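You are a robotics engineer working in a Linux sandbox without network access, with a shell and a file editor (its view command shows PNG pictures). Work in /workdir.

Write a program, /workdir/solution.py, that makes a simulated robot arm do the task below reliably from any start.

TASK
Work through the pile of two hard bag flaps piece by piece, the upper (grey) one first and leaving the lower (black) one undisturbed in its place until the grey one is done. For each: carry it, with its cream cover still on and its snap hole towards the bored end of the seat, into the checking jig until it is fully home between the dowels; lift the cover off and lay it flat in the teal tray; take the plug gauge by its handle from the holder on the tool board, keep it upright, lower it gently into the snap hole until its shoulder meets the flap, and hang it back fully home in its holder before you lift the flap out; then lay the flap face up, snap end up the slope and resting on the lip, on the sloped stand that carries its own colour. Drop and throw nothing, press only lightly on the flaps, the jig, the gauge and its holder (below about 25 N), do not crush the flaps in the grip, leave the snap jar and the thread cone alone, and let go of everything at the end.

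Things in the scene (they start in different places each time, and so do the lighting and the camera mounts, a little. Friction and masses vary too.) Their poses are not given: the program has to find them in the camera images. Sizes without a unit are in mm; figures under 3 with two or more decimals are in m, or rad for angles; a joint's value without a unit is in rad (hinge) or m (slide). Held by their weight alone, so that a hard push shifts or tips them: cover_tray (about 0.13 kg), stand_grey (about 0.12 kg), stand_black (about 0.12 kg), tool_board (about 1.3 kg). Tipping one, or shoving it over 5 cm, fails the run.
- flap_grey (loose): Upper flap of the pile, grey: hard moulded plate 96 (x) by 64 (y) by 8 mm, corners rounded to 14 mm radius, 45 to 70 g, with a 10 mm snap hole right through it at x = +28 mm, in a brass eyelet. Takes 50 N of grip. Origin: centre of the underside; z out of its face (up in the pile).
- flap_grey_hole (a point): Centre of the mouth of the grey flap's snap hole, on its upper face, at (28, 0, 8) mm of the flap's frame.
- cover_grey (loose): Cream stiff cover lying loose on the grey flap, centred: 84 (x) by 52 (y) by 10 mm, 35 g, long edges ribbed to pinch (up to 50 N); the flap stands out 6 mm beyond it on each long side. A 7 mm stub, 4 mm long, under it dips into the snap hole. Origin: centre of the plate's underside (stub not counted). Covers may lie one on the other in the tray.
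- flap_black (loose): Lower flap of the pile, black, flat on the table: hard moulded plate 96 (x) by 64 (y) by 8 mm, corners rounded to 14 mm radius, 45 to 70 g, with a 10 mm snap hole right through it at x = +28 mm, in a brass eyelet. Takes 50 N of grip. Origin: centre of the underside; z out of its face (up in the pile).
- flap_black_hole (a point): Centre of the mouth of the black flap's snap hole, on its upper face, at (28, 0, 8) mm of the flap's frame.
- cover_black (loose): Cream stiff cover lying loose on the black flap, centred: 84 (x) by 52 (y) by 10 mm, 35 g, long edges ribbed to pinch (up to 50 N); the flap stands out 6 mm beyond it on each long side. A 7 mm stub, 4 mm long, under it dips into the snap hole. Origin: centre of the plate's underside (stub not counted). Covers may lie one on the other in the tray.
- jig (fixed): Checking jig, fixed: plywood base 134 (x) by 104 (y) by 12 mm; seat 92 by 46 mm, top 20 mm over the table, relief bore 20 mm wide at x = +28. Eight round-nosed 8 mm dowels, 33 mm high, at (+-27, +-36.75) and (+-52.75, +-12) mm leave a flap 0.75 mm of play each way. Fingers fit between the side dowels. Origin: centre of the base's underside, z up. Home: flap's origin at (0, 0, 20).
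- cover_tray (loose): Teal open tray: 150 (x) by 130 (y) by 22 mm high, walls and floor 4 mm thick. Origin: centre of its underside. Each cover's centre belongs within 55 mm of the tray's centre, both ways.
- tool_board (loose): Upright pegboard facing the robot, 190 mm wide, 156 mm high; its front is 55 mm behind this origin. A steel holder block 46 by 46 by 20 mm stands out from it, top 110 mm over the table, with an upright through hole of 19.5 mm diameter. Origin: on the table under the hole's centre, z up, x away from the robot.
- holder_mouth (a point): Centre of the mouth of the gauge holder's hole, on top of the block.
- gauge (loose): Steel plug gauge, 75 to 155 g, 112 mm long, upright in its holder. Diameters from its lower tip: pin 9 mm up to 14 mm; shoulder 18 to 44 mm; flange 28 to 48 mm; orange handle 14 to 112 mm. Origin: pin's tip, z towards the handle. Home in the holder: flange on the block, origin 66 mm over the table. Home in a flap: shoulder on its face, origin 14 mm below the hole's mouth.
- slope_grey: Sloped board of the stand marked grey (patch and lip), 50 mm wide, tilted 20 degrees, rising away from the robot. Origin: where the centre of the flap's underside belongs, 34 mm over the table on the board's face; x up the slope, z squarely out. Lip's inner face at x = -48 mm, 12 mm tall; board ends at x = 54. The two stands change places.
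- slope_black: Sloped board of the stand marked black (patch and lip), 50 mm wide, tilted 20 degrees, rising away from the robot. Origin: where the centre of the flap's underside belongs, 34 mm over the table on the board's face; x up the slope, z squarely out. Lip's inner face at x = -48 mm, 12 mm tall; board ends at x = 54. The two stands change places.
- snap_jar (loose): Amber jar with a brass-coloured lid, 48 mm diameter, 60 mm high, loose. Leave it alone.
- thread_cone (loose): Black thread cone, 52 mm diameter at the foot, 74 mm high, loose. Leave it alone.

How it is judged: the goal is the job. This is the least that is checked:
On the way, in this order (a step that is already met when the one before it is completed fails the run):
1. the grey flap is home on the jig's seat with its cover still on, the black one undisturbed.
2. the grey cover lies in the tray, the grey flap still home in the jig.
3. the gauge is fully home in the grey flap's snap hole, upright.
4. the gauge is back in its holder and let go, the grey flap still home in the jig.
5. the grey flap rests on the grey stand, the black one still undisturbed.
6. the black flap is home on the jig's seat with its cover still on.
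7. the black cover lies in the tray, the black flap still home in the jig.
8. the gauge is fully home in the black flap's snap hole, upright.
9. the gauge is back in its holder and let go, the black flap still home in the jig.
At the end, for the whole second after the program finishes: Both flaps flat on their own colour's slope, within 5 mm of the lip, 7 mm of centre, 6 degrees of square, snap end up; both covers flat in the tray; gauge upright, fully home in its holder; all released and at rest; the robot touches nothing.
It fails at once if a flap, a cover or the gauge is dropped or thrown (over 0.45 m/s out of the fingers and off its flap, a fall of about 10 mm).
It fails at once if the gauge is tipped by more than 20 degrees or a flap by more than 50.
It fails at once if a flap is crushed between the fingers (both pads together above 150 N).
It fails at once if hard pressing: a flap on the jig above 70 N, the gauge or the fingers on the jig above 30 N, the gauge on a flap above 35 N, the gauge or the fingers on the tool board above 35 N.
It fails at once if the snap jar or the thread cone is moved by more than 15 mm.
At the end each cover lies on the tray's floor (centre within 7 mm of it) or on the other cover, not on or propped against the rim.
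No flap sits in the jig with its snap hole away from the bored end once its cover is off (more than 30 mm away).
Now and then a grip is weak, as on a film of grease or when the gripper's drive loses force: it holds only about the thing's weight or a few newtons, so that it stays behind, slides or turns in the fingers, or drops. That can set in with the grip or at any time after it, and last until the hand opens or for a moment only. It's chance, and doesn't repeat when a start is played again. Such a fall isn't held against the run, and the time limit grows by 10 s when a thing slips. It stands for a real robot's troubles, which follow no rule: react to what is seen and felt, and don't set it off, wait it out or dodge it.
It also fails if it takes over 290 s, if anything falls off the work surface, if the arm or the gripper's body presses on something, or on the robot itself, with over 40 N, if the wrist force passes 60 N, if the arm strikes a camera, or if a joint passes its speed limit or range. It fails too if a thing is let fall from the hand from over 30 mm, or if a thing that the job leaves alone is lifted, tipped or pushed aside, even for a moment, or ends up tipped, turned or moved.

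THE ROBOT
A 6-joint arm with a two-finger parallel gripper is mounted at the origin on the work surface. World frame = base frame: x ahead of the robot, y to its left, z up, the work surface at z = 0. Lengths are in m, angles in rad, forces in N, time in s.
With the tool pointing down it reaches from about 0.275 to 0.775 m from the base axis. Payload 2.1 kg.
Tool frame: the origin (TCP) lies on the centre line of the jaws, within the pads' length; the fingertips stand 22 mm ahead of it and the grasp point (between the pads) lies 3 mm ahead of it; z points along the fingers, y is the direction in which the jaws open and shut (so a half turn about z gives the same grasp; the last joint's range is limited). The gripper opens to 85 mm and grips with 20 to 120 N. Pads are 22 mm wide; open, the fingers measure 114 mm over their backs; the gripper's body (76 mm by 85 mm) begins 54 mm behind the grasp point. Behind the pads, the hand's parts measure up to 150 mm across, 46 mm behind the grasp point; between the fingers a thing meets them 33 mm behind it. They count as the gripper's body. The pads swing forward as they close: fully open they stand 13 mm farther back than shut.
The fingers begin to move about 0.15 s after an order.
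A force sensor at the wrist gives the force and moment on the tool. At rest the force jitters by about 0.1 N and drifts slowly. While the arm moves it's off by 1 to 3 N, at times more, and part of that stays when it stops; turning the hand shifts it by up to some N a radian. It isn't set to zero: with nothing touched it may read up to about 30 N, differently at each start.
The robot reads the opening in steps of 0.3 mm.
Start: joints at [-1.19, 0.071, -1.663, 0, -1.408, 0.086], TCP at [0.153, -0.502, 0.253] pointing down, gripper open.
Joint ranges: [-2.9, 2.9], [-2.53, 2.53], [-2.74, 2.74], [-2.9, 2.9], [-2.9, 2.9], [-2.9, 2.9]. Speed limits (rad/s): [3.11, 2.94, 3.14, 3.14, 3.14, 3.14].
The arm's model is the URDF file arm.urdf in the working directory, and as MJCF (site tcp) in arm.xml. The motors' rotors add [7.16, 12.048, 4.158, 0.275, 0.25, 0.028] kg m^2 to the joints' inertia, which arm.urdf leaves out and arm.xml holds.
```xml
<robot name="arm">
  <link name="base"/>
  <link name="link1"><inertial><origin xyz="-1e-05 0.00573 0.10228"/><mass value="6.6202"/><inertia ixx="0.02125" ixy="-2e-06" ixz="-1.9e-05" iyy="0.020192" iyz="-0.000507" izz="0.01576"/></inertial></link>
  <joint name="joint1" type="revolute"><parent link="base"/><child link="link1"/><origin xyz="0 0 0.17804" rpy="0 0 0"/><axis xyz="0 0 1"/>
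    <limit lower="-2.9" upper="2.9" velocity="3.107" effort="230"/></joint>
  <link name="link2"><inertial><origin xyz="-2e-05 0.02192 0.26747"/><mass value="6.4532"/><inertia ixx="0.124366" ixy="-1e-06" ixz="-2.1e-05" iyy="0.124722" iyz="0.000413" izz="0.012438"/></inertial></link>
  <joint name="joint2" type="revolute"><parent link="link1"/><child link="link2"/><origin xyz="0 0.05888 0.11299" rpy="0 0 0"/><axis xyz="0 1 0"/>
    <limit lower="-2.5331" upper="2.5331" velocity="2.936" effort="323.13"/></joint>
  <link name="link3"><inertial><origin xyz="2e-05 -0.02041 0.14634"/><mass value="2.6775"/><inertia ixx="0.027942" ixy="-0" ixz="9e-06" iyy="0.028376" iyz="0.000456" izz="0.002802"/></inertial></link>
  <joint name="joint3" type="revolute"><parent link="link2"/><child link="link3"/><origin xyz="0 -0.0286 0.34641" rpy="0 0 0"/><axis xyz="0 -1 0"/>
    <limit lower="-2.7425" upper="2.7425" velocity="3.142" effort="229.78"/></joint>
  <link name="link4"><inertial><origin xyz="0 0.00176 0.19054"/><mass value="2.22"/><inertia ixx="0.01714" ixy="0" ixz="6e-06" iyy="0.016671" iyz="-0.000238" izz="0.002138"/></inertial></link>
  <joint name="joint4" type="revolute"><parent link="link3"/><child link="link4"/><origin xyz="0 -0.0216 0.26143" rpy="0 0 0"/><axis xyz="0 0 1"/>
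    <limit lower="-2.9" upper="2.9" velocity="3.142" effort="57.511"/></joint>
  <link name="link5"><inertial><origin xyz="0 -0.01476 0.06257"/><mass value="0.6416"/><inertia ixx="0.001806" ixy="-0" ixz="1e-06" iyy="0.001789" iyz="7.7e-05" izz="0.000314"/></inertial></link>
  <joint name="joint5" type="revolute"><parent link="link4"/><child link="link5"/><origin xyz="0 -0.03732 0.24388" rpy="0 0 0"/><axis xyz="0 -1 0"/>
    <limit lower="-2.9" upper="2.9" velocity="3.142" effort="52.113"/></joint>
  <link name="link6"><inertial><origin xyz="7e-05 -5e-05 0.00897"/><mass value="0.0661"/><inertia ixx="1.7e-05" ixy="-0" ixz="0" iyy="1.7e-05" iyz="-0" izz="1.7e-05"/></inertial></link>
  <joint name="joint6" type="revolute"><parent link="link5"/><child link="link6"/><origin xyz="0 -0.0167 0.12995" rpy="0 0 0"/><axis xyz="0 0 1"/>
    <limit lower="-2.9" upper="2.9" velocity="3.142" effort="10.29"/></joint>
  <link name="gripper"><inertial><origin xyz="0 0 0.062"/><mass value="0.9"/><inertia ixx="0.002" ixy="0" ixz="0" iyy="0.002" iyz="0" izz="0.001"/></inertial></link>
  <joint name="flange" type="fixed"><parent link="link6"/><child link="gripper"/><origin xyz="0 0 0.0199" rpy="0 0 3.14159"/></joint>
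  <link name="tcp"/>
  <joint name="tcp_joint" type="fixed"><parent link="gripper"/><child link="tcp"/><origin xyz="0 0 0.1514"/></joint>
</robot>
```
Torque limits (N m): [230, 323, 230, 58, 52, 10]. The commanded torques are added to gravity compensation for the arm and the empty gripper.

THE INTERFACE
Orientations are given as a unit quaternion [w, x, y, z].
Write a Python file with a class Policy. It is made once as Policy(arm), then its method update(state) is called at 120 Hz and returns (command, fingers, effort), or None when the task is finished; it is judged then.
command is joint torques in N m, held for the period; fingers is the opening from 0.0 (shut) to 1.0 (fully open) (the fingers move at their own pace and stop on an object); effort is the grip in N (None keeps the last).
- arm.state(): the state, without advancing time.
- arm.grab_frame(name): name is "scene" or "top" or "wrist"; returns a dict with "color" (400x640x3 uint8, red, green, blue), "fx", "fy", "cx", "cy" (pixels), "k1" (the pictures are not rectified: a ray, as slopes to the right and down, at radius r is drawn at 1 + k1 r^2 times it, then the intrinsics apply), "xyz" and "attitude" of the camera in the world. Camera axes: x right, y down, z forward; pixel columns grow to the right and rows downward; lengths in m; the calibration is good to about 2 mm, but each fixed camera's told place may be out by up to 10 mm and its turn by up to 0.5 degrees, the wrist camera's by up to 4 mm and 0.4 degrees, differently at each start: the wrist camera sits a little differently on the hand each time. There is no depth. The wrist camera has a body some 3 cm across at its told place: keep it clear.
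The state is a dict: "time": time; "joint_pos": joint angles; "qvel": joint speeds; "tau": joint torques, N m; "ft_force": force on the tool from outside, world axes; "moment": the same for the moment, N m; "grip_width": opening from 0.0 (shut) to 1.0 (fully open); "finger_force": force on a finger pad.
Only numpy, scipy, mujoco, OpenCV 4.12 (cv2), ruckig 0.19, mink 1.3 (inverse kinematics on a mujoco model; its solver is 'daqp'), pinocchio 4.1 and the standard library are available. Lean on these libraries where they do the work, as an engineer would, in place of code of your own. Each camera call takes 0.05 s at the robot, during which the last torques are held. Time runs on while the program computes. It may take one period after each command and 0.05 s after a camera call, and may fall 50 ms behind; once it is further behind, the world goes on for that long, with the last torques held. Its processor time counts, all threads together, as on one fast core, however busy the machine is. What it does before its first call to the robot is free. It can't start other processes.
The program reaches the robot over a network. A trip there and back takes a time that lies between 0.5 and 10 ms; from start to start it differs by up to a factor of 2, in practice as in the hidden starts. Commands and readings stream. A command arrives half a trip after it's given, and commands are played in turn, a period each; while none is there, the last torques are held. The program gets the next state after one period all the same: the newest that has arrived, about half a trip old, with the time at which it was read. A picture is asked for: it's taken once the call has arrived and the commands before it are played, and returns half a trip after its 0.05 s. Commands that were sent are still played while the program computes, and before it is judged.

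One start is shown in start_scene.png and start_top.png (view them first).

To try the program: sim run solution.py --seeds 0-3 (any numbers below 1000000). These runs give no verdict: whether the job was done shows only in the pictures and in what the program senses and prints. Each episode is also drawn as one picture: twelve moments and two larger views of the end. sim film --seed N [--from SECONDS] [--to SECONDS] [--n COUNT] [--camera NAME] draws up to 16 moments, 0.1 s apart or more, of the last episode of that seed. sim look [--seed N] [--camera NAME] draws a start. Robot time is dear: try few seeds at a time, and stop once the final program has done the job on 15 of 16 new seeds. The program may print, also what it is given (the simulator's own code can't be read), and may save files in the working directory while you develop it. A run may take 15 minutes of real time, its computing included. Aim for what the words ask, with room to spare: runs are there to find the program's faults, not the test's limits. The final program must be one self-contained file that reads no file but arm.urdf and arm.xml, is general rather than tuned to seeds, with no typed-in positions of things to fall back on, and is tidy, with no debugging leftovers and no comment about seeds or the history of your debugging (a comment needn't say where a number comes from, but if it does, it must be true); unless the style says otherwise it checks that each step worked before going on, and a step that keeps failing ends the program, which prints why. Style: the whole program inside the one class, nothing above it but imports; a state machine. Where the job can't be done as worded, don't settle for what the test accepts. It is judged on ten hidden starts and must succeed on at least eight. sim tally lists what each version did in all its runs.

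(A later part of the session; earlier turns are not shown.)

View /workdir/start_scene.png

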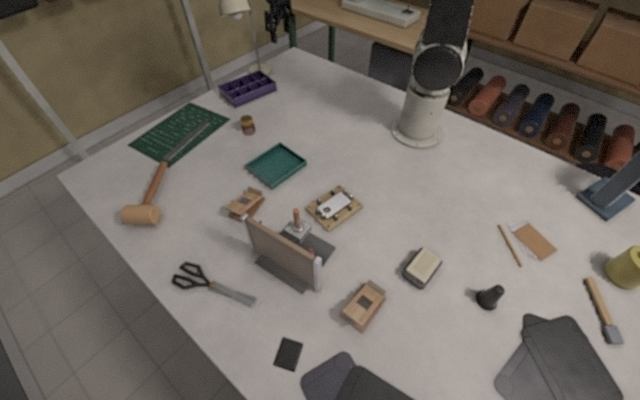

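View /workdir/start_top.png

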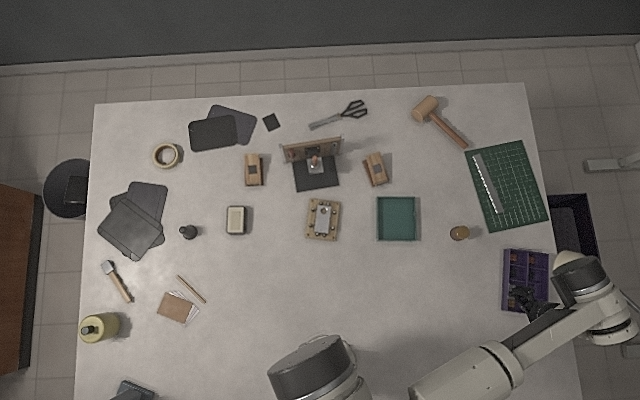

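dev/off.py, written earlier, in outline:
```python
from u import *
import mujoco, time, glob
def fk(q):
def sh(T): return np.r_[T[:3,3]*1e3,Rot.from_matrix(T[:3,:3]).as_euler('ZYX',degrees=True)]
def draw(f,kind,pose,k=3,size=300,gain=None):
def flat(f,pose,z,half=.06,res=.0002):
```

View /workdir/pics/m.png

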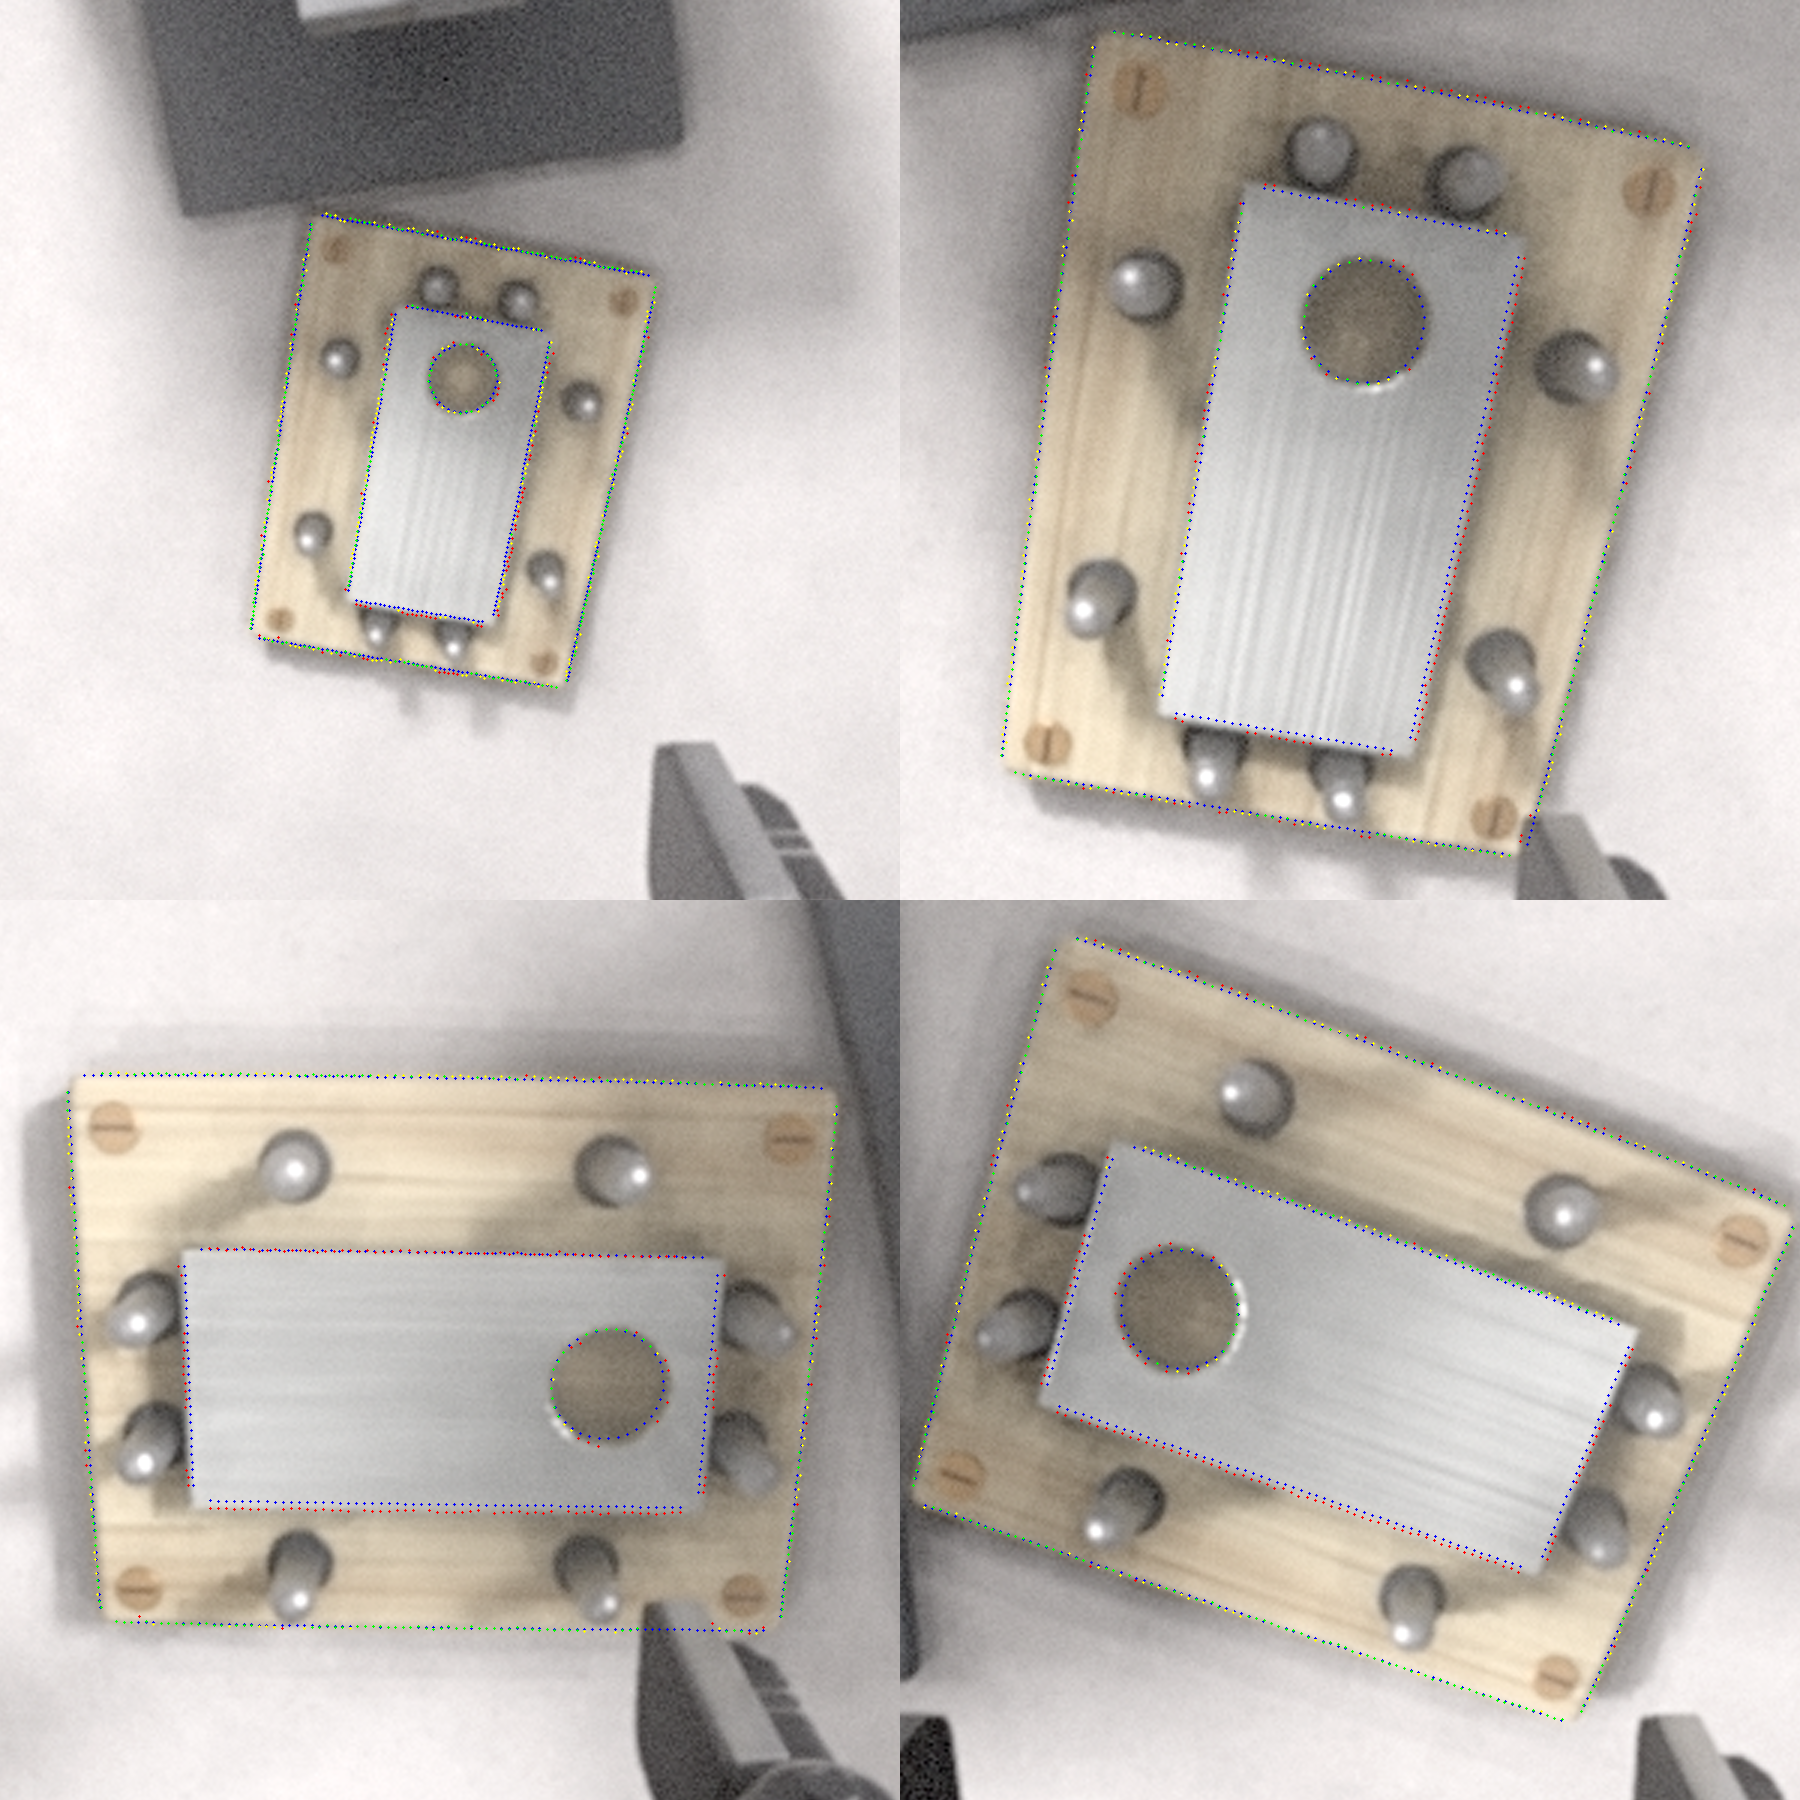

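```bash
cd /workdir/dev; cat > t2.py <<'E'
from off import *
from scipy.optimize import least_squares
fr,log=pickle.load(open('p1.pkl','rb'))
fr=[P.develop(f,fk(f['q'])) for f in fr]; m0=P.mount=np.linalg.solve(fr[0]['tool'],fr[0]['camera'])
L,W=P.LIGHT,P.WARM
for name,c in (('L-W',L-W),('L',L)):
  P.edges['jig']=np.vstack([P.box(-46,46,23,20,c),P.arc(28,0,20,10,-c)])
  for ids in ((6,7,8,10),(4,5,6,7,8,9,10)):
    P.mount=m0; J=[fr[i] for i in ids]
    jig,sc=P.fit(J,'jig',P.pose(.4775,-.0095,0,-.17),[.01,.01,0,0,0,.1],(20,12,7,4,2.5,2.5),[.004]*3+[.007]*3)
    print(name,ids,sh(jig),sc,P.offset(m0,P.mount)*1e3,P.dbg[2],np.median(np.abs(P.dbg[1])))
    M=P.dbg[0]
    print(np.array([sh(P.fit([fr[i]],'jig',jig,[.01,.01,0,0,0,.1])[0])[[0,1,3]]-sh(jig)[[0,1,3]] for i in (0,4,5,6,7,8,9,10)]).T)
def res(x):
    out=[]
    for f,(pts,ac,seen,_) in zip(J,M):
        g=dict(f,fx=f['fx']*(1+x[10]),fy=f['fy']*(1+x[10]),k1=f['k1']+x[11],cx=f['cx']+x[12]*1e3,cy=f['cy']+x[13]*1e3)
        out.append(((P.project(g,np.linalg.solve(f['tool']@P.mount@P.twist(x[3:9]),jig@P.pose(x[0],x[1],x[14],x[2])),pts)-seen)*ac).sum(1)+x[9]*1e3)
    return np.concatenate(out)
for free in (range(10),range(11),list(range(10))+[14],range(12),range(14),range(15)):
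    free=list(free)
    def r(y):
        x=np.zeros(15); x[free]=y; return res(x)
    s=least_squares(r,np.zeros(len(free)),loss='cauchy',f_scale=.3,x_scale=1e-3); print(round(s.cost,1),s.x*1e3)
mont([draw(fr[i],'jig',jig,4,200) for i in (4,7,8,10)],2)
E
python3 t2.py
```

View /workdir/pics/m.png

```text
L-W (6, 7, 8, 10) [479.67 -11.89   0.   -10.33   0.     0.  ] 0.955952380952381 [ 3.82 -2.04 -1.06  1.58  0.84  1.1 ] 0.3888435288436528 0.2064638580449654
[[-0.17 -0.28 -0.36 -0.07 -0.01 -0.    0.01  0.02]
 [ 0.24 -0.28 -0.13 -0.01 -0.02  0.01 -0.01  0.03]
 [-0.34  0.22  0.09 -0.    0.   -0.07  0.04  0.06]]
L-W (4, 5, 6, 7, 8, 9, 10) [479.63 -11.89   0.   -10.39   0.     0.  ] 0.9408163265306122 [ 3.8  -2.09 -0.61  1.47  0.83  2.47] 0.23783670084005118 0.22263733342572722
[[ 0.15 -0.15 -0.14 -0.07 -0.01  0.01 -0.    0.  ]
 [-0.19 -0.12  0.03 -0.01 -0.01  0.01 -0.01  0.04]
 [-0.36  0.21  0.06 -0.02 -0.   -0.09  0.03  0.04]]
L (6, 7, 8, 10) [479.67 -11.9    0.   -10.32   0.     0.  ] 0.9380952380952381 [ 3.82 -2.06 -1.02  1.47  0.82  1.01] 0.35914769288619347 0.22512387901227715
[[-0.2  -0.29 -0.36 -0.09 -0.01 -0.    0.01  0.02]
 [ 0.25 -0.27 -0.18 -0.01 -0.01  0.01 -0.01  0.02]
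 [-0.37  0.2   0.09 -0.02  0.01 -0.07  0.05  0.08]]
L (4, 5, 6, 7, 8, 9, 10) [479.63 -11.89   0.   -10.39   0.     0.  ] 0.9244897959183673 [ 3.8  -2.07 -0.58  1.49  0.84  2.52] 0.20578741066188003 0.2366036879326811
[[ 0.15 -0.14 -0.12 -0.07 -0.02  0.01 -0.    0.01]
 [-0.21 -0.11  0.01 -0.01 -0.01  0.02  0.    0.04]
 [-0.38  0.19  0.08 -0.03  0.   -0.09  0.03  0.06]]
53.4 [-0.   -0.   -0.09  0.    0.   -0.05 -0.   -0.    0.09  0.22]
52.6 [-0.01  0.    0.06 -0.05  0.08  0.68  0.38  0.24 -0.01  0.25 -3.66]
53.4 [-0.   -0.   -0.09  0.02  1.81 -6.34 -0.01 -0.01  0.1   0.22  6.55]
52.6 [-0.02  0.    0.1  -0.04  0.08  0.78  0.38  0.15 -0.03  0.26 -4.76  5.33]
52.5 [-0.01  0.01  0.26 -0.04  0.09  0.71 -0.87  2.19 -0.15  0.25 -4.21  1.97  0.79  0.5 ]
52.5 [ -0.01   0.01   0.26  -0.01   3.18 -10.06  -0.98   2.15  -0.15   0.26  -4.2    2.1    0.79   0.54  11.2 ]
```

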